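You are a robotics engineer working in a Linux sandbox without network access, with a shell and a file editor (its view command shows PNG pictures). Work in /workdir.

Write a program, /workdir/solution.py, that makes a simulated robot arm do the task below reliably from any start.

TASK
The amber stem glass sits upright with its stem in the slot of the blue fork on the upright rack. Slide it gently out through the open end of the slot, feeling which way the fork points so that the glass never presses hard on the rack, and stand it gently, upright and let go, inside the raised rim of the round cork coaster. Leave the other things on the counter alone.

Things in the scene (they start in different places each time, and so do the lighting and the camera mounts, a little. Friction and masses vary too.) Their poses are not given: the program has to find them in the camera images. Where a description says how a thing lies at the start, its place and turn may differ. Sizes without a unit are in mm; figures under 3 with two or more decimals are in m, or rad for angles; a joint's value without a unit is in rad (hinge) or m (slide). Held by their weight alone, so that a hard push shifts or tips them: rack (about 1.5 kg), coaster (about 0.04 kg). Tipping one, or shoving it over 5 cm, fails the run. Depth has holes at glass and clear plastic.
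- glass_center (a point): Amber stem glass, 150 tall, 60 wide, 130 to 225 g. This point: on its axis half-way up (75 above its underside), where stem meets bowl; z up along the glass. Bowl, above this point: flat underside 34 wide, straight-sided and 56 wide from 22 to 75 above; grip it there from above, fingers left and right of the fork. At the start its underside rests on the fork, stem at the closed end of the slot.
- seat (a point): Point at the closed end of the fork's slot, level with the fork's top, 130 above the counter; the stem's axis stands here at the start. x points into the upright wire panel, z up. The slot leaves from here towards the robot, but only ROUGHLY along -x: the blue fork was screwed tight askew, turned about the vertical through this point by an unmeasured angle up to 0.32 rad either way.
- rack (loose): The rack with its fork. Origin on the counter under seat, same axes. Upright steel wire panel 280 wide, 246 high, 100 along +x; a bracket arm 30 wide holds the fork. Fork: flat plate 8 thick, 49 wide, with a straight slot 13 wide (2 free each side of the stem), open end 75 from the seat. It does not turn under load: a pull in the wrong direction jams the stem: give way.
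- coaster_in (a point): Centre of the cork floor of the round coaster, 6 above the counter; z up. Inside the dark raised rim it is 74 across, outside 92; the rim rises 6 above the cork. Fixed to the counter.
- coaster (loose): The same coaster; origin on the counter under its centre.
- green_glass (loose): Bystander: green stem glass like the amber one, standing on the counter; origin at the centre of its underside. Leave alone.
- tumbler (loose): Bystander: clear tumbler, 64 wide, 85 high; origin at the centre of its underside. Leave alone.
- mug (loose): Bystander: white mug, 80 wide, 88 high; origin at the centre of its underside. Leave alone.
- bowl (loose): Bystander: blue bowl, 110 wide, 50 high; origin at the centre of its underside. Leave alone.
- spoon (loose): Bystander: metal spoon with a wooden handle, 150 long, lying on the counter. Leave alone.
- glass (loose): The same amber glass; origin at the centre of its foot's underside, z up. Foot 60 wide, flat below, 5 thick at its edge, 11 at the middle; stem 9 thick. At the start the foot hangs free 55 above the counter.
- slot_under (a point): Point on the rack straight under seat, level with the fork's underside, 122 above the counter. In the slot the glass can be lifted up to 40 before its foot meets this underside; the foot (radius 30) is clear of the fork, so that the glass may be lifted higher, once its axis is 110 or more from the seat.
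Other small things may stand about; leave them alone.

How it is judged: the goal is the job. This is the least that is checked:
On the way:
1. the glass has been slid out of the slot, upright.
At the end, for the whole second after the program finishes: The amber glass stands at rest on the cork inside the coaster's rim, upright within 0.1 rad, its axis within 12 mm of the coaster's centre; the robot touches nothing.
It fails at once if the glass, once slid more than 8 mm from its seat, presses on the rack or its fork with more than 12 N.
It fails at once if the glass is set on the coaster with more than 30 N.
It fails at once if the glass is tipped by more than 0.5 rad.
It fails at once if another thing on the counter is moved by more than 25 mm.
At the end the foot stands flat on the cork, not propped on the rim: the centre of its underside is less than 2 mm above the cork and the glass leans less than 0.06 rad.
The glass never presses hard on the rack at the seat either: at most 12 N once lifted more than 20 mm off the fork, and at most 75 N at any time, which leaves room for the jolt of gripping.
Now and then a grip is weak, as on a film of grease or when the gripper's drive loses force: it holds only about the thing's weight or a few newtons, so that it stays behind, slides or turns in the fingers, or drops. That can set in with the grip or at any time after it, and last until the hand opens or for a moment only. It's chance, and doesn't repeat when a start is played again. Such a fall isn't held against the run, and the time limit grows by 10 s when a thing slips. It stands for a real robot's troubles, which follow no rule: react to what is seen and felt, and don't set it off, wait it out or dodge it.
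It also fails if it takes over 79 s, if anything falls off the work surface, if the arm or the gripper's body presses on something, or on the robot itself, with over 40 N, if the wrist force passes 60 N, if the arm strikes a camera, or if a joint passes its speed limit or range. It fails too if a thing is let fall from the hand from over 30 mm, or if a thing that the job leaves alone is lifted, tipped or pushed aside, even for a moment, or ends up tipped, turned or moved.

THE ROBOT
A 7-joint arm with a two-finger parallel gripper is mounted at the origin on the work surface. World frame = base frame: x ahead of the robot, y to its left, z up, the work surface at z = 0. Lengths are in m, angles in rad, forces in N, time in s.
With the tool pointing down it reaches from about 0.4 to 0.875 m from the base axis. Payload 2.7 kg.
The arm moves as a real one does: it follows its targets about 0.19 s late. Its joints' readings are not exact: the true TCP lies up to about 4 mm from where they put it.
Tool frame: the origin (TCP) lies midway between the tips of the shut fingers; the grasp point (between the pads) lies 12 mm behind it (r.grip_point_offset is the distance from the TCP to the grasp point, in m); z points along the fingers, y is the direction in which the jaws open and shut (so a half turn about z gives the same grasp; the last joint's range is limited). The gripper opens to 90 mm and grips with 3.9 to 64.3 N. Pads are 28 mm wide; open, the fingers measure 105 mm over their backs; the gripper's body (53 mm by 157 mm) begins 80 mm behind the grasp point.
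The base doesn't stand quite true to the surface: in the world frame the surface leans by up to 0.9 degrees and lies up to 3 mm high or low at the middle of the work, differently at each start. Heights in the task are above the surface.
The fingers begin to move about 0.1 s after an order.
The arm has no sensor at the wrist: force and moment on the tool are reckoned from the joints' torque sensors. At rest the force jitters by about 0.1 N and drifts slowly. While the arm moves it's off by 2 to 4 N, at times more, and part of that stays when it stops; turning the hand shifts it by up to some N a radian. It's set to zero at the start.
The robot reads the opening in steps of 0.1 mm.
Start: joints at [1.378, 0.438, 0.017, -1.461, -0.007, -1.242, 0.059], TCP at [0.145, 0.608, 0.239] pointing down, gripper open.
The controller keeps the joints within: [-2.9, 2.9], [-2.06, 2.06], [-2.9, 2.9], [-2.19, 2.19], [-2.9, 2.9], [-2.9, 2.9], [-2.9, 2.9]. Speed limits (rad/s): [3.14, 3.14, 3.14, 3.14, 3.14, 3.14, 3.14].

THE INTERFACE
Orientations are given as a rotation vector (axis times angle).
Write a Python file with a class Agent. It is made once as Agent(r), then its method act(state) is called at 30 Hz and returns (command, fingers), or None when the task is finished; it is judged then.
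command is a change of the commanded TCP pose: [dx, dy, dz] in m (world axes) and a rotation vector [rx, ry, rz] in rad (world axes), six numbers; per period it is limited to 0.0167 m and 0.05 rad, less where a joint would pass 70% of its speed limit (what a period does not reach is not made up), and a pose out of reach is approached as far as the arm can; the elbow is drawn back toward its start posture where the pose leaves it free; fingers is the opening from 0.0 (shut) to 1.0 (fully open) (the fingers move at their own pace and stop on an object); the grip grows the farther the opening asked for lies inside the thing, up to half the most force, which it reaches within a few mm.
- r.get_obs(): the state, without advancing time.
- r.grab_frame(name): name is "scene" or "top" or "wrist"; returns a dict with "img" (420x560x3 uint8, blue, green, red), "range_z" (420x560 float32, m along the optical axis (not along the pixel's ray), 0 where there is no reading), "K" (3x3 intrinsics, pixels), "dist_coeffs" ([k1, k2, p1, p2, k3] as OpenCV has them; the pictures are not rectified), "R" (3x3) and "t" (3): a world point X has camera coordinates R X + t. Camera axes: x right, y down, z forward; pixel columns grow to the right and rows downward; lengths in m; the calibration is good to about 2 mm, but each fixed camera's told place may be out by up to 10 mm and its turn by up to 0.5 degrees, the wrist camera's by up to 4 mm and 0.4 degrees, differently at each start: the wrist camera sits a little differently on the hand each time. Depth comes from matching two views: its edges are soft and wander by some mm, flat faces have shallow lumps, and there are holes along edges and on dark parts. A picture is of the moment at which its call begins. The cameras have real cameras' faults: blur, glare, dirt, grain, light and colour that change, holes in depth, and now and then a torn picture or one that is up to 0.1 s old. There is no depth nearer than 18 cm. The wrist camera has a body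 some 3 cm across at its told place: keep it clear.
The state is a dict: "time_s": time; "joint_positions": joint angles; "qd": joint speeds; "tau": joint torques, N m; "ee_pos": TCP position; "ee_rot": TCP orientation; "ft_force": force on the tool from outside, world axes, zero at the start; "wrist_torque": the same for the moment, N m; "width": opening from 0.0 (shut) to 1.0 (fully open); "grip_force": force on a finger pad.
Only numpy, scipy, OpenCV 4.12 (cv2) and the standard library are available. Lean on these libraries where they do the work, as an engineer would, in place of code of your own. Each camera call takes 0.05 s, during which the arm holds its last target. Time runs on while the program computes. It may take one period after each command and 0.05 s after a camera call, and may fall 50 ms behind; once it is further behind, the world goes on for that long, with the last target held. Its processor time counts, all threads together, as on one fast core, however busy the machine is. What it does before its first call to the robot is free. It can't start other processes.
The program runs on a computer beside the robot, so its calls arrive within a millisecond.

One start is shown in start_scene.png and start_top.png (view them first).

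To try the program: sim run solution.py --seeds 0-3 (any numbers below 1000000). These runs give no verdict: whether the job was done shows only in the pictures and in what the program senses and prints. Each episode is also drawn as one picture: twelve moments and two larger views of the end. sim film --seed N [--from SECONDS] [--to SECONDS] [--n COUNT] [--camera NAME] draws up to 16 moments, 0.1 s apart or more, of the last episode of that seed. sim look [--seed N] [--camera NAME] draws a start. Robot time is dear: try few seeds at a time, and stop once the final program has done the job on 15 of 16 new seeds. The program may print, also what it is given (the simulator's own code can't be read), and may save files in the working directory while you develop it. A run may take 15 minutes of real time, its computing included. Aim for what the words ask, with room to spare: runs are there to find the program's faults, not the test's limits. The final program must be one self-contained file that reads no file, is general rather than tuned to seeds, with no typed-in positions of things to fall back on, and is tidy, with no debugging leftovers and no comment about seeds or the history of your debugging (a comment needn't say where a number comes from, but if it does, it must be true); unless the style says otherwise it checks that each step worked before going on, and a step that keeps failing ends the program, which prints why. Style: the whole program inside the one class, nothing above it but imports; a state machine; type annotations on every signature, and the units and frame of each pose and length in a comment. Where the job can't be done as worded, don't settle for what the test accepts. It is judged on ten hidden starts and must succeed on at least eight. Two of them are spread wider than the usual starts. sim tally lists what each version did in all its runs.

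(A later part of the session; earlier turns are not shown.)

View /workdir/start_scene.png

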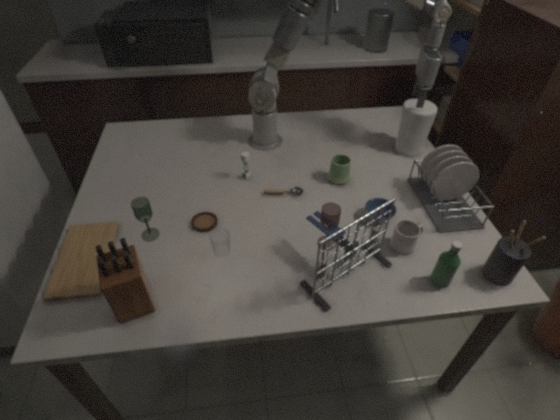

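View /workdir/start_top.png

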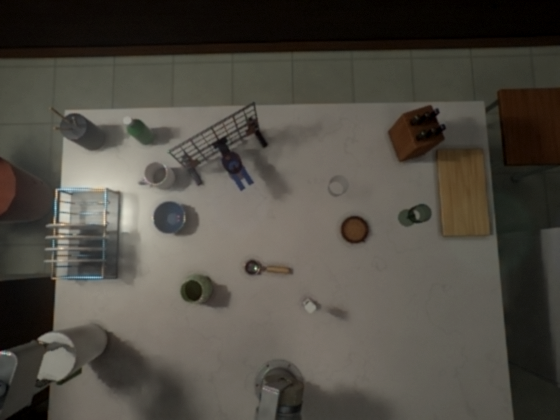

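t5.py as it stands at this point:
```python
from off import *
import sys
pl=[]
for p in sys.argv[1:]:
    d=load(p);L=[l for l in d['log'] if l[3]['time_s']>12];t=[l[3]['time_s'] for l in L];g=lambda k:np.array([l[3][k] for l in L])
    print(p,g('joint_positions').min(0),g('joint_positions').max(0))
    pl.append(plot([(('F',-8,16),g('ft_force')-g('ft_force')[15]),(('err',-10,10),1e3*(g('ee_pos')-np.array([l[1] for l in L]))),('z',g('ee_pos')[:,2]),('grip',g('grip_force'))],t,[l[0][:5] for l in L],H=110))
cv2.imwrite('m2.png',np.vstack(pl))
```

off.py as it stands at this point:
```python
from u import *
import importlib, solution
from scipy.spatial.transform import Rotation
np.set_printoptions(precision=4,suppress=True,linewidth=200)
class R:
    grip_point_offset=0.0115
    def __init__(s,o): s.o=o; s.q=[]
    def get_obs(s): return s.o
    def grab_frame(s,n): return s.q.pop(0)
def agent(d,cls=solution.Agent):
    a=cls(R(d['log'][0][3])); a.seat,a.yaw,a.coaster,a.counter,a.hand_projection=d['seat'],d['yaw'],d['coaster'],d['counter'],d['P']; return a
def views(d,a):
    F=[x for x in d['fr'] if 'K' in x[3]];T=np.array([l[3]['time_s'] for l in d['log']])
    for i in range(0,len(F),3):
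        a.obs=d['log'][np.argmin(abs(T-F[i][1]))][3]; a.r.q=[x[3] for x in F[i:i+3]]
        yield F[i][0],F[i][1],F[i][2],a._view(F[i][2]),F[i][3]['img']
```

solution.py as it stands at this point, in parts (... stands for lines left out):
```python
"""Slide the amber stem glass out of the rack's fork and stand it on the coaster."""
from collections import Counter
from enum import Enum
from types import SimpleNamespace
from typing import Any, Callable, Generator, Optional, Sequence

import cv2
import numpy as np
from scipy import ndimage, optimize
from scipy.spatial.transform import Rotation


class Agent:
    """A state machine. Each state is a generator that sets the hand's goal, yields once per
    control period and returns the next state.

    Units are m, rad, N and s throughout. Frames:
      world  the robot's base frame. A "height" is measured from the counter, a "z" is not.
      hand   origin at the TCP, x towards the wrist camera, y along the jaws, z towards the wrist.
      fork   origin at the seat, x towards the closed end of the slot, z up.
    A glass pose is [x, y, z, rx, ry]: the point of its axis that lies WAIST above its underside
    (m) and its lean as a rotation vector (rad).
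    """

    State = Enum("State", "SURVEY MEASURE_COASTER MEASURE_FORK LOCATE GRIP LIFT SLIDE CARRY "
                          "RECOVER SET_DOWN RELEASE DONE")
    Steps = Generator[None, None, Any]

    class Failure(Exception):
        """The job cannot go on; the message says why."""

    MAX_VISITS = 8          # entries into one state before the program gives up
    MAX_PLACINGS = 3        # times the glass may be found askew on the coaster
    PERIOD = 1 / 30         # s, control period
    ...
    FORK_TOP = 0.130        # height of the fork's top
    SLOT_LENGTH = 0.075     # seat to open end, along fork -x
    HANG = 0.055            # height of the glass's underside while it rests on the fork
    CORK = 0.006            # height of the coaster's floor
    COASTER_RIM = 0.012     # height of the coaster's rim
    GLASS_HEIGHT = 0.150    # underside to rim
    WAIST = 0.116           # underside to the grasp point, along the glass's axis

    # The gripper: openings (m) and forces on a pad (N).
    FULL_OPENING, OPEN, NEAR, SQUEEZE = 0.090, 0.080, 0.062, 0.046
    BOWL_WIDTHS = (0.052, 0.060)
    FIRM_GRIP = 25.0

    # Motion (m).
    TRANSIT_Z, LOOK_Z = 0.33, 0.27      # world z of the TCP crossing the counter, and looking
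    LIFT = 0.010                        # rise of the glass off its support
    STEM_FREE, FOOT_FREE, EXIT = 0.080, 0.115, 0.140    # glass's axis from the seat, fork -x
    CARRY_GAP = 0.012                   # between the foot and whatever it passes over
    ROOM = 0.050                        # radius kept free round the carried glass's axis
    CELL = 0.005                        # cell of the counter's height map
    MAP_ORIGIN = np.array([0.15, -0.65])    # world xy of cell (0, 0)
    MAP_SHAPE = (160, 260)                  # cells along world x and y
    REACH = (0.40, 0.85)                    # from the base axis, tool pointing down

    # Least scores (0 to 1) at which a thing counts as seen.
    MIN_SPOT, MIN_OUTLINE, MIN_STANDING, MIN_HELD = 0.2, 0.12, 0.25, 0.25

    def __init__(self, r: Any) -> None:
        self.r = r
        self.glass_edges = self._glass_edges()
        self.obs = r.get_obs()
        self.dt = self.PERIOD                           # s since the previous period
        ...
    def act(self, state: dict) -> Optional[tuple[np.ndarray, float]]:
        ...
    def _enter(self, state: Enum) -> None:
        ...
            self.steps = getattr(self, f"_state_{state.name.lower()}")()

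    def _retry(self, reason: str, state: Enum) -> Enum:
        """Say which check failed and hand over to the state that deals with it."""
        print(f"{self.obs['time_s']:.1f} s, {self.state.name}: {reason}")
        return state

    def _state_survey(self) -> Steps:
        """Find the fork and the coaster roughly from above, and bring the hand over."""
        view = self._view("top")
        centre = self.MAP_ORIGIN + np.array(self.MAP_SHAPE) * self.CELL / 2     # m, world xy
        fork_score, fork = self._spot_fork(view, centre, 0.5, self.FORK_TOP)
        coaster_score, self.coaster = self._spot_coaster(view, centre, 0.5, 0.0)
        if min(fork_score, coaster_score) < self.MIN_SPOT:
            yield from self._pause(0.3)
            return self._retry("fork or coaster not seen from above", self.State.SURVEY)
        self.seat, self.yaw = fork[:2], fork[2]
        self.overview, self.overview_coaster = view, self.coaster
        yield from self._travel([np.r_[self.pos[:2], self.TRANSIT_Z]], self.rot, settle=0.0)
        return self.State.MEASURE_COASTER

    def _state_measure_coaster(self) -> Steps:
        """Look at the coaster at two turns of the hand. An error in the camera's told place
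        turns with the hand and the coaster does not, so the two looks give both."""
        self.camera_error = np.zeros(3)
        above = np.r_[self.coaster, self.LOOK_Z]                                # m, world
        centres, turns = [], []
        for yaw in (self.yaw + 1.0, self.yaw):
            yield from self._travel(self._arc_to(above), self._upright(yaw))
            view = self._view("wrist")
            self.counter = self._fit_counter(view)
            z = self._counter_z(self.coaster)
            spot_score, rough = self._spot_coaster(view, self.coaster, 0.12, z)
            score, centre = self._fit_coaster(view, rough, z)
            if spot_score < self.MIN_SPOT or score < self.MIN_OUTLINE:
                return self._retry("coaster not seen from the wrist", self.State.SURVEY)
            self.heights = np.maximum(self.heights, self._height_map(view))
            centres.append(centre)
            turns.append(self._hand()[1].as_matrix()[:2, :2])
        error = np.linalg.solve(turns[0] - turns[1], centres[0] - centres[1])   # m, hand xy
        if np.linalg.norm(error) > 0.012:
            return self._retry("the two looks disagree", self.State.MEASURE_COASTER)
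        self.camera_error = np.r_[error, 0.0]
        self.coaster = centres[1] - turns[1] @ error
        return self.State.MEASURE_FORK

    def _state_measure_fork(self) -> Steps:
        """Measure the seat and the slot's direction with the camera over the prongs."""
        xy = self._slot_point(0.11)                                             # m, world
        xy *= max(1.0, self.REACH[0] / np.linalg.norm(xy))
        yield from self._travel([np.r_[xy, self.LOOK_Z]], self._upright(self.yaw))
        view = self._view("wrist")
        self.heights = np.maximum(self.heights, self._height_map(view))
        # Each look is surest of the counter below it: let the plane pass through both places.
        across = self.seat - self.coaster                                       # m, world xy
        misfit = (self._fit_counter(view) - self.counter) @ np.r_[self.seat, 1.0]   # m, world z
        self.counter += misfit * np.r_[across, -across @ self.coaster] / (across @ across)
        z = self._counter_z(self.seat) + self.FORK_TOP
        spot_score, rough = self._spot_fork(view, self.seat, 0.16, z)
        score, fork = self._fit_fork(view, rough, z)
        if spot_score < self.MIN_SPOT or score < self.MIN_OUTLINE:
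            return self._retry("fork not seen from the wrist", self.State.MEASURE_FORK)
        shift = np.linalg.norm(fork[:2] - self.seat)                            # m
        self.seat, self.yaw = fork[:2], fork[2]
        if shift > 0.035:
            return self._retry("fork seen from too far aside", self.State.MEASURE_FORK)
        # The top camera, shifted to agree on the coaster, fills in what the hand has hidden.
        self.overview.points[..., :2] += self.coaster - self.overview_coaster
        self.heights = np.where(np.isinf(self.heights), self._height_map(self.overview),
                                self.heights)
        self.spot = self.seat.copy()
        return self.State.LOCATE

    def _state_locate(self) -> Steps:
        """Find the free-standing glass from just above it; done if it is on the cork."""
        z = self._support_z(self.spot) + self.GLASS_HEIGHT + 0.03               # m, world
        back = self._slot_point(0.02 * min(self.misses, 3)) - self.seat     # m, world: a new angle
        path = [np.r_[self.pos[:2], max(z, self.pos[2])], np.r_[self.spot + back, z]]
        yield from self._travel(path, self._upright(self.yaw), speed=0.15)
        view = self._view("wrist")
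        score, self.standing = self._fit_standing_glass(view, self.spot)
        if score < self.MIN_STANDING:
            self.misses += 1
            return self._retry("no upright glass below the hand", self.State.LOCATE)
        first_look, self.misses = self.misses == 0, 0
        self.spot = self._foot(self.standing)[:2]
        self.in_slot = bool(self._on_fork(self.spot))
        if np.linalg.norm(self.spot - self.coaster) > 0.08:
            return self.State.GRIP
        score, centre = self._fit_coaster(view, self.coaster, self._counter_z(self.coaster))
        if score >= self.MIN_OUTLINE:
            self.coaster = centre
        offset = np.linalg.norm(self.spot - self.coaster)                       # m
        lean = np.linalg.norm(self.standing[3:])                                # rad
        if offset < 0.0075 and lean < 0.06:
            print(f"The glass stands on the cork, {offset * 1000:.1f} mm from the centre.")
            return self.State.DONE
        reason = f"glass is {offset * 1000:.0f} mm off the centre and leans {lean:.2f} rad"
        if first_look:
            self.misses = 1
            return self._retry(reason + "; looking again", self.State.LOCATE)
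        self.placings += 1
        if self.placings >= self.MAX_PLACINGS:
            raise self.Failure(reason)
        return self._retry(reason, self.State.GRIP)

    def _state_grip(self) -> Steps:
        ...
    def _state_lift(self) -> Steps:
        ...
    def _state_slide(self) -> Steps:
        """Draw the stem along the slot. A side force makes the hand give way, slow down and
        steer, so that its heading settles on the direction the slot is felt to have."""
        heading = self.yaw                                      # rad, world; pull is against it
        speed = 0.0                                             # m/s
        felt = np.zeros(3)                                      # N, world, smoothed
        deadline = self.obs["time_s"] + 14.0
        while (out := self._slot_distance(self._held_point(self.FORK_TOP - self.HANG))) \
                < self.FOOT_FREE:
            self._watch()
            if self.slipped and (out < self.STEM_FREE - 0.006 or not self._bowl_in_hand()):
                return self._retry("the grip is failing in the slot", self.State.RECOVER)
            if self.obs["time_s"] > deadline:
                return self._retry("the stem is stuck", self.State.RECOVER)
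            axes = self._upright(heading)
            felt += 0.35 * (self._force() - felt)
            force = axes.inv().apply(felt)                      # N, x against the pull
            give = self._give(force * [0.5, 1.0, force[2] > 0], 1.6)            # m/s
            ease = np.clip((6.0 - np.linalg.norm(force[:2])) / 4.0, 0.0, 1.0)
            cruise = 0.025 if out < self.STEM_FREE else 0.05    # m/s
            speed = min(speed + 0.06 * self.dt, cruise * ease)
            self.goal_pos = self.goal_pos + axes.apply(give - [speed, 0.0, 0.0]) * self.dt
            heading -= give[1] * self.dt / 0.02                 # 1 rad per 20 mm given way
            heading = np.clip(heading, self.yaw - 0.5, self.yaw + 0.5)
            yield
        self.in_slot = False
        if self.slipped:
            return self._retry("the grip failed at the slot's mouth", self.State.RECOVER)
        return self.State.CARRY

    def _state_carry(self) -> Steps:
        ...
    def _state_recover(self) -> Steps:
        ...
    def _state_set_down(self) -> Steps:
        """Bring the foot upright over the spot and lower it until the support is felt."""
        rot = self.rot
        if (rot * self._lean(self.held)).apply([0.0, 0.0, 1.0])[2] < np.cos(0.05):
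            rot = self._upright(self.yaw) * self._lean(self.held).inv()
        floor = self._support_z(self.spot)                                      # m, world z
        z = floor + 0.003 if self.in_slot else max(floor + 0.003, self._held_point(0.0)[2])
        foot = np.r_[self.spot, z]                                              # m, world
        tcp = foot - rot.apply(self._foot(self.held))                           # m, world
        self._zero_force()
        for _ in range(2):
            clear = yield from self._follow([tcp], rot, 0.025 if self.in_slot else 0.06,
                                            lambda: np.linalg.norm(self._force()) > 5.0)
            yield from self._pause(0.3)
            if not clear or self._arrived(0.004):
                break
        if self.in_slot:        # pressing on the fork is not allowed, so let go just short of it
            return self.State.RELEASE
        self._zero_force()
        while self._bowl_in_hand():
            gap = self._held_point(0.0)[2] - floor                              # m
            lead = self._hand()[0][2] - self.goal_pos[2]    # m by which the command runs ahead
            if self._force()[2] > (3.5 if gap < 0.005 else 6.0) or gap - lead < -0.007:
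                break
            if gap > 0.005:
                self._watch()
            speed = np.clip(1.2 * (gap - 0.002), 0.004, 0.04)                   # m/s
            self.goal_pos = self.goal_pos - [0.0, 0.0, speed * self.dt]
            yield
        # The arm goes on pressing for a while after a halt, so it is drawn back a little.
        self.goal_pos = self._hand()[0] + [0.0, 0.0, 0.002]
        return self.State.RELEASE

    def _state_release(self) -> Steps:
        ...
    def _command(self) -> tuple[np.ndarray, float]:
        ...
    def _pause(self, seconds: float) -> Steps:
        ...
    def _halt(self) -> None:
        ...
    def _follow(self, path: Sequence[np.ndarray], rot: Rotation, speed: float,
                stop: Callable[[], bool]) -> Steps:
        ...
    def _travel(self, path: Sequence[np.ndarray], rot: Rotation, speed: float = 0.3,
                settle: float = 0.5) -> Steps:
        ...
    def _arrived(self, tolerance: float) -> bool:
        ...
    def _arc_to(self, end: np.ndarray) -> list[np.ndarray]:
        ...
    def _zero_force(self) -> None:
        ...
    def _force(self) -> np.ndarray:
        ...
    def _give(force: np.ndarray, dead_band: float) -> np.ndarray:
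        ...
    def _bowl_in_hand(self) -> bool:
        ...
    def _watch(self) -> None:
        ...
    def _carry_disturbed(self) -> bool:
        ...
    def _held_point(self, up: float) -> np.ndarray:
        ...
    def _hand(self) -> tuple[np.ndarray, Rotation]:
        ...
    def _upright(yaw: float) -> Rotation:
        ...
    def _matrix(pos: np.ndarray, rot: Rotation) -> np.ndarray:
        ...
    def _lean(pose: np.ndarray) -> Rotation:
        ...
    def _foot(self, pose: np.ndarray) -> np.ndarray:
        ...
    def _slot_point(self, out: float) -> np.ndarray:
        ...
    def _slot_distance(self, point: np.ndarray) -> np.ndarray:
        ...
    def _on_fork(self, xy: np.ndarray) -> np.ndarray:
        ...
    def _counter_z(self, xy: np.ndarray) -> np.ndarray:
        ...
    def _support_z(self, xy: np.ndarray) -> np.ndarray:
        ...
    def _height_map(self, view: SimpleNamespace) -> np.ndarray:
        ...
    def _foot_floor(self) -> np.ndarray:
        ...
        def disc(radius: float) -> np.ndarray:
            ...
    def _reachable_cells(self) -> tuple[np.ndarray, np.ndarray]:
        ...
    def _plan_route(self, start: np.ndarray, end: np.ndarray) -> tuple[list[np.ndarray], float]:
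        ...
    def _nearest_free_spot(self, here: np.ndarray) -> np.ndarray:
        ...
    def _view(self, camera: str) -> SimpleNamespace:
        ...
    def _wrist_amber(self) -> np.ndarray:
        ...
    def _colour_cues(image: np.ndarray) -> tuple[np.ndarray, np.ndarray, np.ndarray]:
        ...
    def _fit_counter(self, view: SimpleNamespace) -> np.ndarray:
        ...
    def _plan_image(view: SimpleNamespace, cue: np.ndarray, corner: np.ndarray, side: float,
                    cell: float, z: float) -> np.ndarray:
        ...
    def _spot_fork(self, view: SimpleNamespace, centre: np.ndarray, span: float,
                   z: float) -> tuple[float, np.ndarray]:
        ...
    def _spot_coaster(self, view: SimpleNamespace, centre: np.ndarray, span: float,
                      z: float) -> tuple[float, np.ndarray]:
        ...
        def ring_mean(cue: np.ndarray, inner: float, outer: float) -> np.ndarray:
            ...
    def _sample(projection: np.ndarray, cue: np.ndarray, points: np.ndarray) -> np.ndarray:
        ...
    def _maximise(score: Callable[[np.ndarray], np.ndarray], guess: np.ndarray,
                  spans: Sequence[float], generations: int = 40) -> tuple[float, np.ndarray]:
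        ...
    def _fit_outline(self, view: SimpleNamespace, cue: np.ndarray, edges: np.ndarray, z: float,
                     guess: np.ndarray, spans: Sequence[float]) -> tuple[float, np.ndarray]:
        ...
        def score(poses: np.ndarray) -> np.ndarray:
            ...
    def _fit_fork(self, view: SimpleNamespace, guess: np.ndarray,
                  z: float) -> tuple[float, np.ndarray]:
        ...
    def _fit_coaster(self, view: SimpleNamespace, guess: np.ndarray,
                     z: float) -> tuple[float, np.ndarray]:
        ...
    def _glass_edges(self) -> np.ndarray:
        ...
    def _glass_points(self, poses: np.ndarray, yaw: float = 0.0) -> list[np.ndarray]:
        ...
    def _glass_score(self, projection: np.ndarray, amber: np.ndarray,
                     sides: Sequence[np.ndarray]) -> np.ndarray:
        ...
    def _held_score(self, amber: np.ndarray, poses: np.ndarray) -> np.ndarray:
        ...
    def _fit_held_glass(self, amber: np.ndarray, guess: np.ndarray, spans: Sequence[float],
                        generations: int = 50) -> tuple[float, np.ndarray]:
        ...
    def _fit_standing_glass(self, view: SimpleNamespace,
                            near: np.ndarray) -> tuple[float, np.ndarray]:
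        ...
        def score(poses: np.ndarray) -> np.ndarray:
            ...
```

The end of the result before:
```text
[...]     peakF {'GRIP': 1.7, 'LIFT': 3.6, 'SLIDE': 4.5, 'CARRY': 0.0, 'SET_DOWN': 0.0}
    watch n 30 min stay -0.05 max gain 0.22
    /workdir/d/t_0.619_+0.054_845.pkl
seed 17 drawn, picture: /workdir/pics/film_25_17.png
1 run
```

```bash
cd /workdir; sim film --seed 17 --from 18.5 --to 20.0 --n 16 --camera wrist; python3 t5.py d/t_0.622* d/t_0.630*;  python3 -c "
from off import *
d=load(glob.glob('d/t_0.630*')[0]);a=agent(d);n=np.array([-np.sin(a.yaw),np.cos(a.yaw)])
for l in [l for l in d['log'] if l[0]=='SLIDE'][::6]: p=l[3]['ee_pos'];print(round(a._slot_distance(p)*1e3),round((p[:2]-a.seat)@n*1e3,1),l[2].round(1))"; cp $(ls -t pics/*|head -1) m.png
```

View /workdir/m.png

View /workdir/m2.png

```text
picture: /workdir/pics/part_0_17.png
d/t_0.622_-0.040_623.pkl [-0.3162  0.2766 -0.1024 -1.9492  0.0043 -1.2011 -0.3738] [ 0.0423  0.5153 -0.0083 -1.5039  0.0437 -0.9046 -0.0331]
d/t_0.630_+0.016_347.pkl [-0.3761  0.2839 -0.0989 -1.9294 -0.0022 -1.2309 -0.2489] [ 0.1477  0.5764  0.0044 -1.4504  0.045  -0.9235  0.2252]
1 -1.1 [ 1.9 -0.  -6.3]
0 -0.9 [ 0.7  0.7 -5.2]
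5 -2.1 [ 1.4  0.9 -3.8]
13 -3.8 [ 1.1  0.7 -4.9]
19 -5.8 [ 1.   2.1 -4.5]
26 -7.3 [ 1.3  1.8 -4.3]
31 -8.7 [ 2.2  1.8 -4.2]
37 -10.1 [ 2.1  2.9 -4.2]
41 -10.8 [ 2.9  2.  -4.8]
45 -11.5 [ 1.5  3.  -3.5]
50 -11.9 [ 1.6  1.7 -3.5]
55 -12.5 [ 1.2  1.7 -2.7]
61 -13.5 [ 1.3  1.3 -3.4]
69 -14.6 [ 1.5  1.2 -4.2]
74 -15.4 [ 2.2  0.8 -4.4]
82 -17.3 [ 1.7 -0.3 -4.1]
89 -17.8 [ 1.9  0.2 -4.1]
102 -19.6 [ 0.7  1.  -3.8]
114 -21.6 [ 0.4  0.2 -2.5]
```

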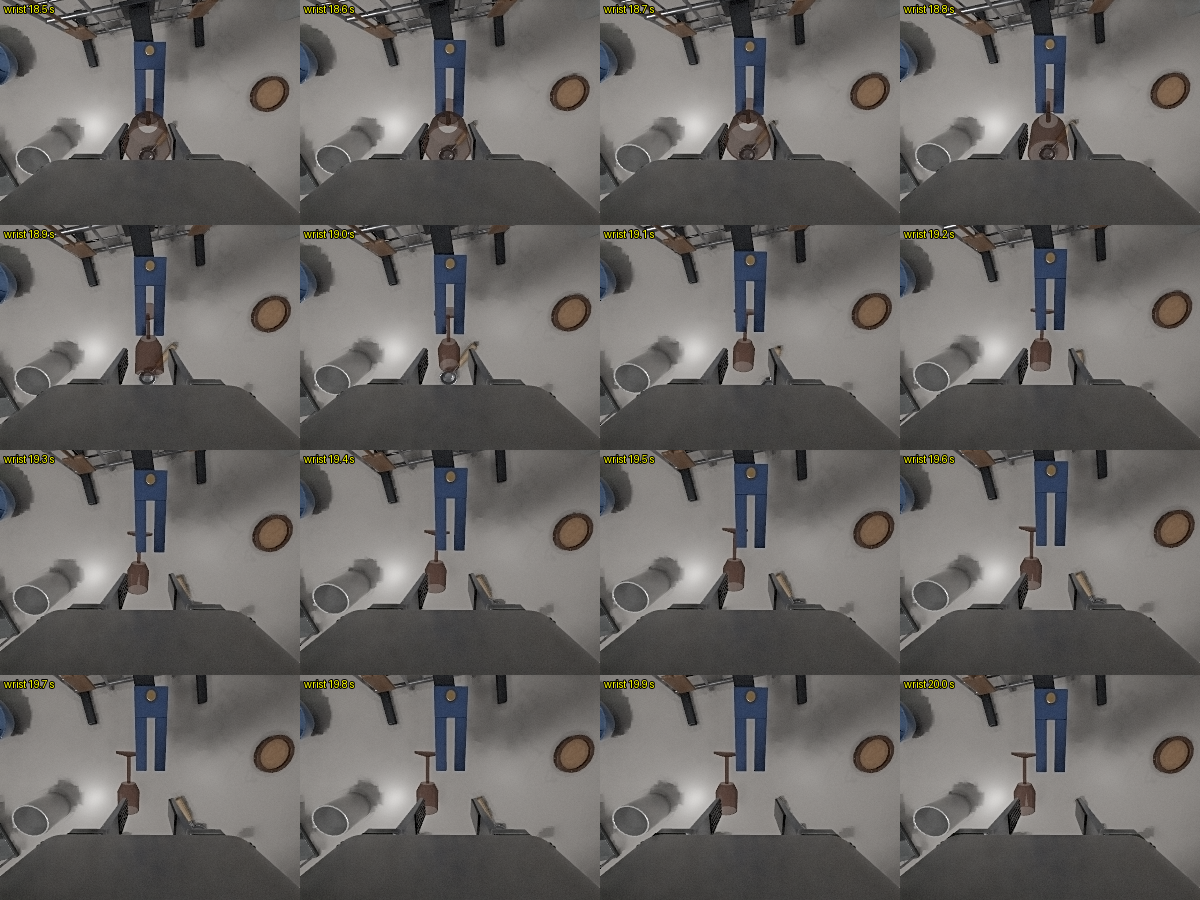

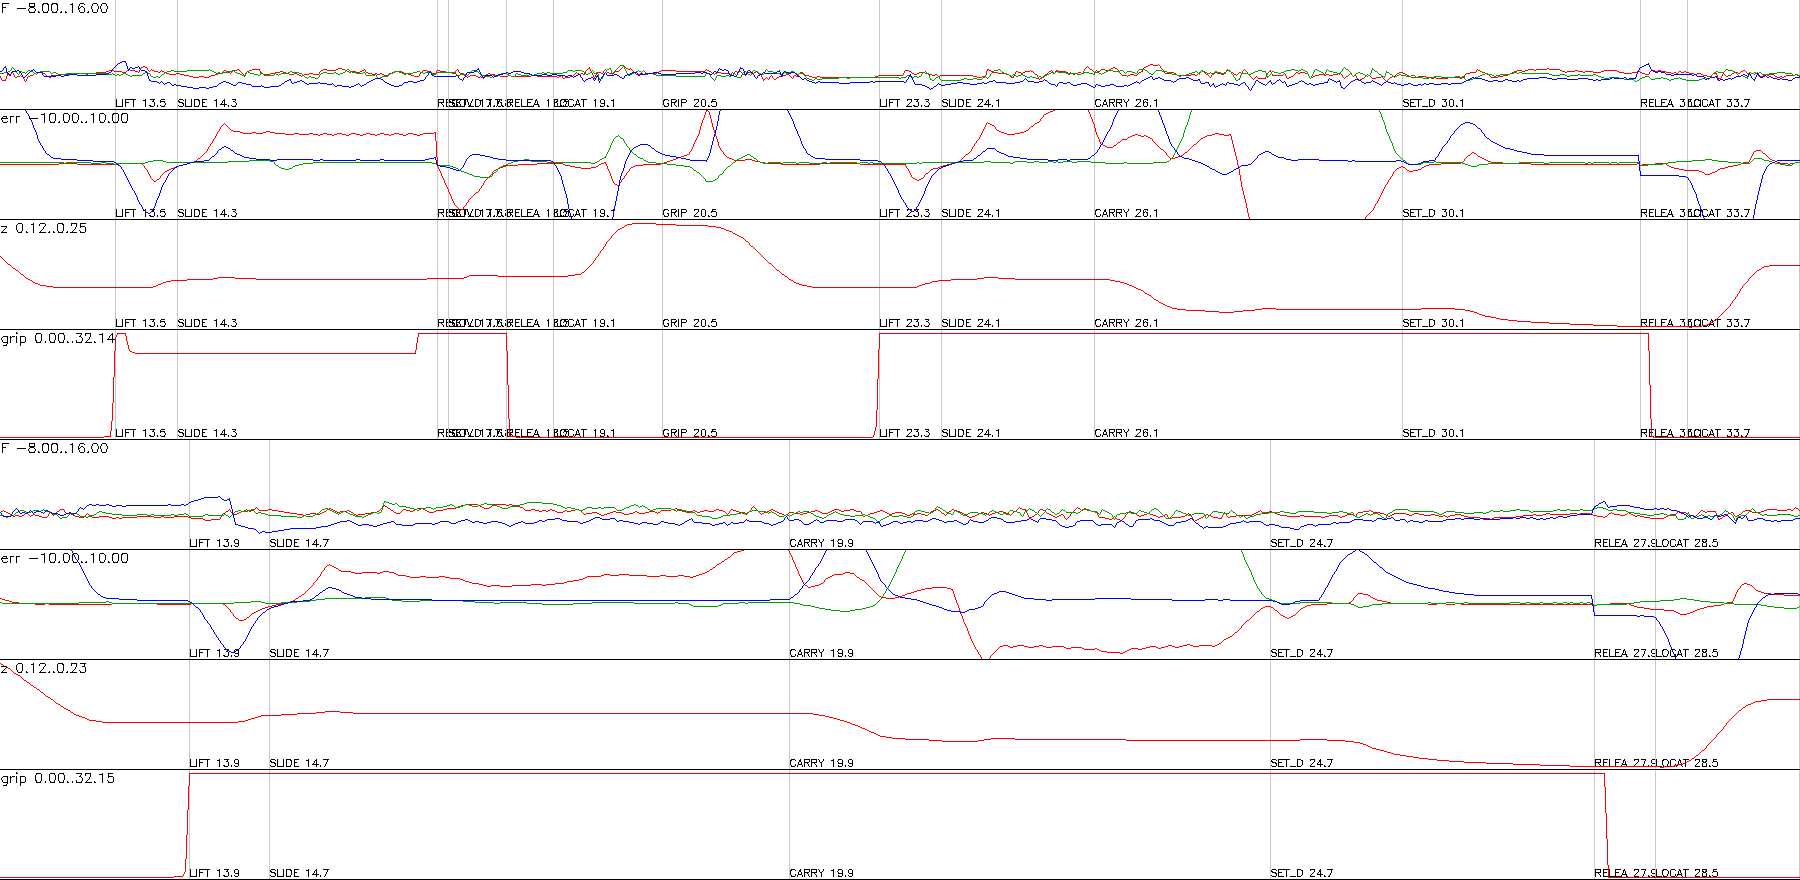

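```bash
cd /workdir; cat > e6.py <<'E'
exec(open('ed.py').read())
rep("FIRM_GRIP = 25.0","FIRM_GRIP = 29.0")
rep("""            cruise = 0.025 if out < self.STEM_FREE else 0.05    # m/s
            speed = min(speed + 0.06 * self.dt, cruise * ease)
""","""            # At the mouth the fork could no longer catch the glass: do not linger there.
            cruise = 0.025 if out < self.SLOT_LENGTH - 0.005 else 0.06          # m/s
            speed = min(speed + 0.12 * self.dt, cruise * ease)
""")
rep("""            self.misses += 1
            return""","""            self.misses += 1
            if self.misses > 3:
                raise self.Failure("no upright glass found from four angles; it may have toppled")
            return""")
rep("0.02 * min(self.misses, 3)","0.02 * self.misses")
open('solution.py','w').write(s)
E
python3 e6.py; python3 -c "
from off import *
for p in sorted(glob.glob('d/t_*')+glob.glob('old/t_*')):
  d=load(p);a=agent(d);V=list(views(d,a));st,t,n,v,im=V[-1]
  c0=[x for x in V if x[0]=='MEASURE_COASTER'][-1][3];z=a._counter_z(d['coaster']);c0=a._fit_coaster(c0,d['coaster'],z)[1];c1=a._fit_coaster(v,c0,z)[1]
  s,q=a._fit_standing_glass(v,d['coaster']);R=a._upright(a.yaw).inv()
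  f=lambda x:(R.apply(np.r_[x,0])[:2]*1e3).round(1)
  print(p[-22:],round(s,2),'foot-c0',f(a._foot(q)[:2]-c0),'c1-c0',f(c1-c0),'lean',f(q[3:]))
"
```

```text
t_0.619_+0.054_845.pkl -0.37 foot-c0 [12.6 27.1] c1-c0 [2.5 4.6] lean [-5.9  4.4]
t_0.622_-0.040_623.pkl 0.64 foot-c0 [ 1.2 -0.1] c1-c0 [-0.3  0.6] lean [-9.4  5.5]
t_0.630_+0.016_347.pkl 0.75 foot-c0 [1.5 0.9] c1-c0 [-1.5  1. ] lean [-3.5 10.8]
_0.543_+0.168_8455.pkl 0.79 foot-c0 [ 1.4 -0.2] c1-c0 [0.  0.1] lean [-8.7 -4.8]
_0.545_+0.120_8306.pkl 0.66 foot-c0 [ 1.1 -1.3] c1-c0 [-0.2  0.1] lean [-5.2  4.2]
_0.553_+0.178_8443.pkl 0.62 foot-c0 [ 2.  -0.3] c1-c0 [-0.9  0.2] lean [-7.8 -6.8]
_0.572_+0.067_7672.pkl 0.74 foot-c0 [1.4 0.3] c1-c0 [-0.1  0.4] lean [8.  1.7]
_0.585_-0.011_8246.pkl 0.58 foot-c0 [ 1.6 -1. ] c1-c0 [-1.   0.5] lean [-8.8  4.2]
_0.590_+0.115_7722.pkl 0.37 foot-c0 [10.9  1.1] c1-c0 [0.2 0.2] lean [   4.4 -109.8]
_0.590_+0.115_8313.pkl 0.36 foot-c0 [-3.4 -2.6] c1-c0 [0.  1.5] lean [-0.3 12.1]
_0.598_+0.118_8893.pkl 0.73 foot-c0 [ 1.3 -1.1] c1-c0 [-0.2  0.2] lean [-10.7   4.3]
_0.599_+0.025_9070.pkl 0.69 foot-c0 [0.2 2.4] c1-c0 [-0.1  0.4] lean [14.3 11.1]
_0.619_+0.054_9922.pkl 0.81 foot-c0 [0.8 0.8] c1-c0 [-1.   0.5] lean [8.1 0.7]
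_0.622_-0.040_9575.pkl 0.65 foot-c0 [ 2.  11.5] c1-c0 [0.1 6.3] lean [-10.1   3.1]
_0.630_+0.016_8724.pkl 0.79 foot-c0 [ 1.3 -0.6] c1-c0 [-1.6  0.7] lean [-2.8 10.6]
_0.714_+0.095_8256.pkl 0.73 foot-c0 [2.5 1. ] c1-c0 [-0.4  0.5] lean [ 4.5 12.1]
```

```bash
cd /workdir; cat > e7.py <<'E'
exec(open('ed.py').read())
rep('"""Slide the amber stem glass out of the rack\'s fork and stand it on the coaster."""\n','')
rep('''    """A state machine. Each state is a generator that sets the hand's goal, yields once per
    control period and returns the next state.
''','''    """Slides the amber stem glass out of the rack's fork and stands it on the coaster.

    A state machine: each state is a generator that sets the hand's goal, yields once per control
    period and returns the next state. The usual order is SURVEY, MEASURE_COASTER, MEASURE_FORK,
    LOCATE, GRIP, LIFT, SLIDE, CARRY, SET_DOWN, RELEASE, LOCATE, DONE. A failing grip leads to
    RECOVER, which stands the glass somewhere safe, and from there back to LOCATE and GRIP.
''')
rep("0.2, 0.12, 0.25, 0.25","0.2, 0.12, 0.25, 0.2")
rep("np.linalg.norm(self._force()) > 5.0","np.linalg.norm(self._force()) > 6.5")
rep("self._spot_fork(view, centre, 0.5,","self._spot_fork(view, centre, 0.45,")
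rep("self._spot_coaster(view, centre, 0.5,","self._spot_coaster(view, centre, 0.58,")
rep("""        above = np.r_[self.coaster, self.LOOK_Z]                                # m, world
""","""        above = np.r_[self.coaster + self._sidestep(), self.LOOK_Z]             # m, world
""")
rep('''"coaster not seen from the wrist", self.State.SURVEY''','''"coaster not seen from the wrist", self.State.MEASURE_COASTER''')
rep("""        xy = self._slot_point(0.11)                                             # m, world""","""        xy = self._slot_point(0.11) + self._sidestep()                          # m, world""")
rep('''    def _state_survey(self)''','''    def _sidestep(self) -> np.ndarray:
        """A shift (m, world xy) that gives each repeated look a new angle, in case of glare."""
        repeats = self.visits[self.state] - 1
        return np.array([0.0, 0.03 * (0, 1, -1)[repeats % 3]])

    def _state_survey(self)''')
open('solution.py','w').write(s)
E
python3 e7.py; python3 -c "
from off import *
for p in sorted(glob.glob('d/t_*')+glob.glob('old/t_*')):
  d=load(p);a=agent(d);v=next(views(d,a))[3];c=np.array([.55,0])
  f=a._spot_fork(v,c,.45,.13);k=a._spot_coaster(v,c,.58,0)
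  m=np.zeros((420,560),np.uint8)
  for P in (np.r_[d['seat'],.13],np.r_[a._slot_point(.05),.13],np.r_[d['coaster'],0]): cv2.circle(m,np.int32(cv2.perspectiveTransform(np.float32(P)[None,None],v.projection)[0,0]),18,1,-1)
  v.warm[m>0]=0;v.points[m>0,2]=0;v.light[m>0]=np.median(v.light[150:300,200:400])
  print(p[-22:],'%.2f %.2f'%(f[0],a._spot_fork(v,c,.45,.13)[0]),(f[1]-np.r_[d['seat'],d['yaw']]).round(3),'%.2f %.2f'%(k[0],a._spot_coaster(v,c,.58,0)[0]),(k[1]-d['coaster']).round(3))
"; awk 'length>100{print FILENAME": "FNR": "length}' solution.py; sed -n 1,345p solution.py
```

```text
t_0.619_+0.054_845.pkl 0.63 0.22 [-0.012  0.006 -0.034] 0.72 0.18 [-0.013  0.014]
t_0.622_-0.040_623.pkl 0.51 0.14 [-0.012 -0.005  0.062] 0.62 0.21 [-0.01  -0.007]
t_0.630_+0.016_347.pkl 0.62 0.24 [ 0.01   0.005 -0.013] 0.70 0.10 [0.012 0.009]
_0.543_+0.168_8455.pkl 0.54 0.18 [-0.002  0.    -0.076] 0.70 0.25 [-0.006  0.012]
_0.545_+0.120_8306.pkl 0.62 0.23 [-0.001 -0.009 -0.059] 0.65 0.15 [-0.006 -0.006]
_0.553_+0.178_8443.pkl 0.60 0.17 [-0.018 -0.007 -0.054] 0.52 0.30 [-0.011  0.003]
_0.572_+0.067_7672.pkl 0.59 0.17 [-0.001 -0.004 -0.072] 0.71 0.18 [-0.001  0.003]
_0.585_-0.011_8246.pkl 0.55 0.16 [0.007 0.005 0.057] 0.78 0.29 [0.006 0.007]
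_0.590_+0.115_7722.pkl 0.50 0.22 [-0.004 -0.001 -0.   ] 0.57 0.24 [-0.002  0.   ]
_0.590_+0.115_8313.pkl 0.50 0.22 [-0.004 -0.001  0.003] 0.57 0.24 [-0.001 -0.001]
_0.598_+0.118_8893.pkl 0.61 0.23 [-0.006  0.011  0.042] 0.73 0.17 [-0.002  0.011]
_0.599_+0.025_9070.pkl 0.58 0.20 [-0.004  0.002 -0.03 ] 0.67 0.14 [-0.002  0.008]
_0.619_+0.054_9922.pkl 0.63 0.22 [-0.012  0.006 -0.034] 0.72 0.18 [-0.012  0.013]
_0.622_-0.040_9575.pkl 0.51 0.14 [-0.012 -0.005  0.06 ] 0.62 0.21 [-0.01  -0.013]
_0.630_+0.016_8724.pkl 0.62 0.24 [ 0.01   0.005 -0.013] 0.70 0.10 [0.012 0.009]
_0.714_+0.095_8256.pkl 0.55 0.18 [-0.005  0.001 -0.017] 0.71 0.18 [-0.003  0.009]
solution.py: 318: 101
solution.py: 319: 102
solution.py: 356: 103
solution.py: 708: 102
solution.py: 786: 104
from collections import Counter
from enum import Enum
from types import SimpleNamespace
from typing import Any, Callable, Generator, Optional, Sequence

import cv2
import numpy as np
from scipy import ndimage, optimize
from scipy.spatial.transform import Rotation


class Agent:
    """Slides the amber stem glass out of the rack's fork and stands it on the coaster.

    A state machine: each state is a generator that sets the hand's goal, yields once per control
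    period and returns the next state. The usual order is SURVEY, MEASURE_COASTER, MEASURE_FORK,
    LOCATE, GRIP, LIFT, SLIDE, CARRY, SET_DOWN, RELEASE, LOCATE, DONE. A failing grip leads to
    RECOVER, which stands the glass somewhere safe, and from there back to LOCATE and GRIP.

    Units are m, rad, N and s throughout. Frames:
      world  the robot's base frame. A "height" is measured from the counter, a "z" is not.
      hand   origin at the TCP, x towards the wrist camera, y along the jaws, z towards the wrist.
      fork   origin at the seat, x towards the closed end of the slot, z up.
    A glass pose is [x, y, z, rx, ry]: the point of its axis that lies WAIST above its underside
    (m) and its lean as a rotation vector (rad).
    """

    State = Enum("State", "SURVEY MEASURE_COASTER MEASURE_FORK LOCATE GRIP LIFT SLIDE CARRY "
                          "RECOVER SET_DOWN RELEASE DONE")
    Steps = Generator[None, None, Any]

    class Failure(Exception):
        """The job cannot go on; the message says why."""

    MAX_VISITS = 8          # entries into one state before the program gives up
    MAX_PLACINGS = 3        # times the glass may be found askew on the coaster
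    PERIOD = 1 / 30         # s, control period

    # The things (m).
    FORK_TOP = 0.130        # height of the fork's top
    SLOT_LENGTH = 0.075     # seat to open end, along fork -x
    HANG = 0.055            # height of the glass's underside while it rests on the fork
    CORK = 0.006            # height of the coaster's floor
    COASTER_RIM = 0.012     # height of the coaster's rim
    GLASS_HEIGHT = 0.150    # underside to rim
    WAIST = 0.116           # underside to the grasp point, along the glass's axis

    # The gripper: openings (m) and forces on a pad (N).
    FULL_OPENING, OPEN, NEAR, SQUEEZE = 0.090, 0.080, 0.062, 0.046
    BOWL_WIDTHS = (0.052, 0.060)
    FIRM_GRIP = 29.0

    # Motion (m).
    TRANSIT_Z, LOOK_Z = 0.33, 0.27      # world z of the TCP crossing the counter, and looking
    LIFT = 0.010                        # rise of the glass off its support
    STEM_FREE, FOOT_FREE, EXIT = 0.080, 0.115, 0.140    # glass's axis from the seat, fork -x
    CARRY_GAP = 0.012                   # between the foot and whatever it passes over
    ROOM = 0.050                        # radius kept free round the carried glass's axis
    CELL = 0.005                        # cell of the counter's height map
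    MAP_ORIGIN = np.array([0.15, -0.65])    # world xy of cell (0, 0)
    MAP_SHAPE = (160, 260)                  # cells along world x and y
    REACH = (0.40, 0.85)                    # from the base axis, tool pointing down

    # Least scores (0 to 1) at which a thing counts as seen.
    MIN_SPOT, MIN_OUTLINE, MIN_STANDING, MIN_HELD = 0.2, 0.12, 0.25, 0.2

    def __init__(self, r: Any) -> None:
        self.r = r
        self.glass_edges = self._glass_edges()
        self.obs = r.get_obs()
        self.dt = self.PERIOD                           # s since the previous period
        self.pos, self.rot = self._hand()               # commanded hand pose, world
        self.goal_pos, self.goal_rot = self.pos.copy(), self.rot    # wanted hand pose, world
        self.opening = self.FULL_OPENING                # m, wanted between the pads
        self.force_zero = np.zeros(3)                   # N, world: the reading with no contact

        self.camera_error = np.zeros(3)     # m, hand: wrist camera's told place less its true one
        self.hand_projection = np.zeros((3, 4))         # hand frame (m) to wrist pixels
        self.counter = np.zeros(3)                      # world z (m) of the counter at (x, y, 1)
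        self.heights = np.full(self.MAP_SHAPE, -np.inf, np.float32)     # m, -inf where unseen
        self.overview = SimpleNamespace()               # the top camera's view of the start
        self.overview_coaster = np.zeros(2)             # m, world xy of the coaster in that view
        self.coaster = np.zeros(2)                      # m, world xy of its centre
        self.seat = np.zeros(2)                         # m, world xy
        self.yaw = 0.0                                  # rad, world direction of fork x
        self.standing = np.zeros(5)                     # glass pose, world, when last located
        self.held = np.zeros(5)                         # glass pose, hand, while gripped
        self.lifted_z = 0.0                             # m, hand z of that pose after the lift
        self.spot = np.zeros(2)                         # m, world xy where it stands or is to
        self.in_slot = True
        self.slipped = False
        self.next_watch = 0.0                           # s, time of the next in-hand picture
        self.misses = 0                                 # doubtful looks at the glass in a row
        self.placings = 0

        self.visits: Counter = Counter()
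        self._enter(self.State.SURVEY)

    # ------------------------------------------------------------------ state machine

    def act(self, state: dict) -> Optional[tuple[np.ndarray, float]]:
        """Run the current state for one period and command a step towards its goal."""
        self.dt = float(np.clip(state["time_s"] - self.obs["time_s"], self.PERIOD, 0.09))
        self.obs = state
        try:
            while self.state is not self.State.DONE:
                try:
                    next(self.steps)
                    return self._command()
                except StopIteration as finished:
                    self._enter(finished.value)
        except self.Failure as failure:
            print(f"Stopped in {self.state.name}: {failure}")
        return None

    def _enter(self, state: Enum) -> None:
        self.visits[state] += 1
        if self.visits[state] > self.MAX_VISITS:
            raise self.Failure(f"{state.name} was tried {self.MAX_VISITS} times without success")
        self.state = state
        if state is not self.State.DONE:
            self.steps = getattr(self, f"_state_{state.name.lower()}")()

    def _retry(self, reason: str, state: Enum) -> Enum:
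        """Say which check failed and hand over to the state that deals with it."""
        print(f"{self.obs['time_s']:.1f} s, {self.state.name}: {reason}")
        return state

    def _sidestep(self) -> np.ndarray:
        """A shift (m, world xy) that gives each repeated look a new angle, in case of glare."""
        repeats = self.visits[self.state] - 1
        return np.array([0.0, 0.03 * (0, 1, -1)[repeats % 3]])

    def _state_survey(self) -> Steps:
        """Find the fork and the coaster roughly from above, and bring the hand over."""
        view = self._view("top")
        centre = self.MAP_ORIGIN + np.array(self.MAP_SHAPE) * self.CELL / 2     # m, world xy
        fork_score, fork = self._spot_fork(view, centre, 0.45, self.FORK_TOP)
        coaster_score, self.coaster = self._spot_coaster(view, centre, 0.58, 0.0)
        if min(fork_score, coaster_score) < self.MIN_SPOT:
            yield from self._pause(0.3)
            return self._retry("fork or coaster not seen from above", self.State.SURVEY)
        self.seat, self.yaw = fork[:2], fork[2]
        self.overview, self.overview_coaster = view, self.coaster
        yield from self._travel([np.r_[self.pos[:2], self.TRANSIT_Z]], self.rot, settle=0.0)
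        return self.State.MEASURE_COASTER

    def _state_measure_coaster(self) -> Steps:
        """Look at the coaster at two turns of the hand. An error in the camera's told place
        turns with the hand and the coaster does not, so the two looks give both."""
        self.camera_error = np.zeros(3)
        above = np.r_[self.coaster + self._sidestep(), self.LOOK_Z]             # m, world
        centres, turns = [], []
        for yaw in (self.yaw + 1.0, self.yaw):
            yield from self._travel(self._arc_to(above), self._upright(yaw))
            view = self._view("wrist")
            self.counter = self._fit_counter(view)
            z = self._counter_z(self.coaster)
            spot_score, rough = self._spot_coaster(view, self.coaster, 0.12, z)
            score, centre = self._fit_coaster(view, rough, z)
            if spot_score < self.MIN_SPOT or score < self.MIN_OUTLINE:
                return self._retry("coaster not seen from the wrist", self.State.MEASURE_COASTER)
            self.heights = np.maximum(self.heights, self._height_map(view))
            centres.append(centre)
            turns.append(self._hand()[1].as_matrix()[:2, :2])
        error = np.linalg.solve(turns[0] - turns[1], centres[0] - centres[1])   # m, hand xy
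        if np.linalg.norm(error) > 0.012:
            return self._retry("the two looks disagree", self.State.MEASURE_COASTER)
        self.camera_error = np.r_[error, 0.0]
        self.coaster = centres[1] - turns[1] @ error
        return self.State.MEASURE_FORK

    def _state_measure_fork(self) -> Steps:
        """Measure the seat and the slot's direction with the camera over the prongs."""
        xy = self._slot_point(0.11) + self._sidestep()                          # m, world
        xy *= max(1.0, self.REACH[0] / np.linalg.norm(xy))
        yield from self._travel([np.r_[xy, self.LOOK_Z]], self._upright(self.yaw))
        view = self._view("wrist")
        self.heights = np.maximum(self.heights, self._height_map(view))
        # Each look is surest of the counter below it: let the plane pass through both places.
        across = self.seat - self.coaster                                       # m, world xy
        misfit = (self._fit_counter(view) - self.counter) @ np.r_[self.seat, 1.0]   # m, world z
        self.counter += misfit * np.r_[across, -across @ self.coaster] / (across @ across)
        z = self._counter_z(self.seat) + self.FORK_TOP
        spot_score, rough = self._spot_fork(view, self.seat, 0.16, z)
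        score, fork = self._fit_fork(view, rough, z)
        if spot_score < self.MIN_SPOT or score < self.MIN_OUTLINE:
            return self._retry("fork not seen from the wrist", self.State.MEASURE_FORK)
        shift = np.linalg.norm(fork[:2] - self.seat)                            # m
        self.seat, self.yaw = fork[:2], fork[2]
        if shift > 0.035:
            return self._retry("fork seen from too far aside", self.State.MEASURE_FORK)
        # The top camera, shifted to agree on the coaster, fills in what the hand has hidden.
        self.overview.points[..., :2] += self.coaster - self.overview_coaster
        self.heights = np.where(np.isinf(self.heights), self._height_map(self.overview),
                                self.heights)
        self.spot = self.seat.copy()
        return self.State.LOCATE

    def _state_locate(self) -> Steps:
        """Find the free-standing glass from just above it; done if it is on the cork."""
        z = self._support_z(self.spot) + self.GLASS_HEIGHT + 0.03               # m, world
        back = self._slot_point(0.02 * self.misses) - self.seat     # m, world: a new angle
        path = [np.r_[self.pos[:2], max(z, self.pos[2])], np.r_[self.spot + back, z]]
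        yield from self._travel(path, self._upright(self.yaw), speed=0.15)
        view = self._view("wrist")
        score, self.standing = self._fit_standing_glass(view, self.spot)
        if score < self.MIN_STANDING:
            self.misses += 1
            if self.misses > 3:
                raise self.Failure("no upright glass found from four angles; it may have toppled")
            return self._retry("no upright glass below the hand", self.State.LOCATE)
        first_look, self.misses = self.misses == 0, 0
        self.spot = self._foot(self.standing)[:2]
        self.in_slot = bool(self._on_fork(self.spot))
        if np.linalg.norm(self.spot - self.coaster) > 0.08:
            return self.State.GRIP
        score, centre = self._fit_coaster(view, self.coaster, self._counter_z(self.coaster))
        if score >= self.MIN_OUTLINE:
            self.coaster = centre
        offset = np.linalg.norm(self.spot - self.coaster)                       # m
        lean = np.linalg.norm(self.standing[3:])                                # rad
        if offset < 0.0075 and lean < 0.06:
            print(f"The glass stands on the cork, {offset * 1000:.1f} mm from the centre.")
            return self.State.DONE
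        reason = f"glass is {offset * 1000:.0f} mm off the centre and leans {lean:.2f} rad"
        if first_look:
            self.misses = 1
            return self._retry(reason + "; looking again", self.State.LOCATE)
        self.placings += 1
        if self.placings >= self.MAX_PLACINGS:
            raise self.Failure(reason)
        return self._retry(reason, self.State.GRIP)

    def _state_grip(self) -> Steps:
        """Lower the open fingers round the bowl and close them, giving way to the glass."""
        self.opening = self.OPEN
        tcp = self.standing[:3] - [0.0, 0.0, self.r.grip_point_offset]          # m, world
        self._zero_force()
        clear = yield from self._follow([np.r_[tcp[:2], self.pos[2]], tcp], self.rot, 0.08,
                                        lambda: self._force()[2] > 8.0)
        if not clear:
            return self._retry("the fingers met something", self.State.RELEASE)
        self.opening = self.NEAR + 0.006
        yield from self._pause(0.4)
        self._zero_force()
        view = self._view("wrist")
        self.hand_projection = view.projection @ self._matrix(*self._hand())
        lean = self.rot.inv().apply(np.r_[self.standing[3:], 0.0])[:2]          # rad, hand
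        expected = np.r_[0.0, 0.0, self.r.grip_point_offset, lean * (not self.in_slot)]
        score, self.held = self._fit_held_glass(view.amber, expected,
                                                (0.008, 0.008, 0.008, 0.0, 0.0))
        if score < self.MIN_HELD:
            return self._retry("glass not seen between the fingers", self.State.RELEASE)
        self.opening = self.NEAR
        deadline = self.obs["time_s"] + 1.5
        while self.obs["grip_force"] < self.FIRM_GRIP and self.obs["time_s"] < deadline:
            self.opening = max(self.SQUEEZE, self.opening - 0.02 * self.dt)
            self.goal_pos = self.goal_pos + self._give(self._force(), 1.5) * self.dt
            yield
        self.opening = self.SQUEEZE
        self.slipped = False
        if not self._bowl_in_hand() or self.obs["grip_force"] < self.FIRM_GRIP:
            return self._retry("no firm grip on the bowl", self.State.RELEASE)
        return self.State.LIFT

    def _state_lift(self) -> Steps:
        """Raise the glass a little and check that it came along."""
        yield from self._follow([self.goal_pos + [0.0, 0.0, self.LIFT]], self.rot, 0.03,
                                lambda: np.linalg.norm(self._force()) > 12.0)
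        yield from self._pause(0.35)
        lean = 0.0 if self.in_slot else 0.08        # rad; the fork hides the foot that shows it
        score, pose = self._fit_held_glass(self._view("wrist").amber, self.held,
                                           (0.008, 0.008, 0.014, lean, lean))
        if score < self.MIN_HELD or self.held[2] - pose[2] > self.LIFT / 2:
            return self._retry("the glass stayed behind", self.State.RECOVER)
        self.held, self.lifted_z = pose, pose[2]
        if self.obs["grip_force"] < self.FIRM_GRIP:
            return self._retry("the grip has weakened", self.State.RECOVER)
        return self.State.SLIDE if self.in_slot else self.State.CARRY

    def _state_slide(self) -> Steps:
        """Draw the stem along the slot. A side force makes the hand give way, slow down and
        steer, so that its heading settles on the direction the slot is felt to have."""
        heading = self.yaw                                      # rad, world; pull is against it
        speed = 0.0                                             # m/s
        felt = np.zeros(3)                                      # N, world, smoothed
        deadline = self.obs["time_s"] + 14.0
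        while (out := self._slot_distance(self._held_point(self.FORK_TOP - self.HANG))) \
                < self.FOOT_FREE:
            self._watch()
            if self.slipped and (out < self.STEM_FREE - 0.006 or not self._bowl_in_hand()):
                return self._retry("the grip is failing in the slot", self.State.RECOVER)
            if self.obs["time_s"] > deadline:
                return self._retry("the stem is stuck", self.State.RECOVER)
            axes = self._upright(heading)
            felt += 0.35 * (self._force() - felt)
            force = axes.inv().apply(felt)                      # N, x against the pull
            give = self._give(force * [0.5, 1.0, force[2] > 0], 1.6)            # m/s
            ease = np.clip((6.0 - np.linalg.norm(force[:2])) / 4.0, 0.0, 1.0)
            # At the mouth the fork could no longer catch the glass: do not linger there.
            cruise = 0.025 if out < self.SLOT_LENGTH - 0.005 else 0.06          # m/s
            speed = min(speed + 0.12 * self.dt, cruise * ease)
            self.goal_pos = self.goal_pos + axes.apply(give - [speed, 0.0, 0.0]) * self.dt
            heading -= give[1] * self.dt / 0.02                 # 1 rad per 20 mm given way
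            heading = np.clip(heading, self.yaw - 0.5, self.yaw + 0.5)
            yield
        self.in_slot = False
        if self.slipped:
            return self._retry("the grip failed at the slot's mouth", self.State.RECOVER)
        return self.State.CARRY

    def _state_carry(self) -> Steps:
        """Take the glass to the coaster, as low over the counter as the things on it allow."""
        foot = self._held_point(0.0)                                            # m, world
        to_tcp = self._hand()[0] - foot                                         # m, world
        start = foot[:2]
        if np.linalg.norm(start - self._slot_point(self.SLOT_LENGTH)) < self.EXIT - self.SLOT_LENGTH:
            start = start + self._slot_point(self.EXIT) - self._slot_point(self._slot_distance(start))
        route, height = self._plan_route(start, self.coaster)
        first = np.r_[start, self._counter_z(start) + min(height, self.HANG + self.LIFT)]
        rest = [np.r_[xy, self._counter_z(xy) + height] for xy in route]
        self._zero_force()
        for path, speed in (([first], 0.06), (rest, 0.09)):
            arrived = yield from self._follow([p + to_tcp for p in path], self.rot, speed,
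                                              self._carry_disturbed)
            if not arrived:
                reason = "the grip is failing" if self.slipped else "the glass met something"
                return self._retry(reason, self.State.RECOVER)
        yield from self._pause(0.2)
        if self._carry_disturbed():
            return self._retry("the glass shifted over the coaster", self.State.RECOVER)
        self.spot = self.coaster.copy()
        return self.State.SET_DOWN

    def _state_recover(self) -> Steps:
        """Choose the nearest safe place to stand a badly held glass, to grip it afresh."""
        self._halt()
        yield
        score, pose = self._fit_held_glass(self._wrist_amber(),
                                           self.held - [0.0, 0.0, 0.012, 0.0, 0.0],
                                           (0.012, 0.003, 0.022, 0.1, 0.3))
        if score >= self.MIN_HELD:
            self.held = pose
        foot = self._held_point(0.0)                                            # m, world
```

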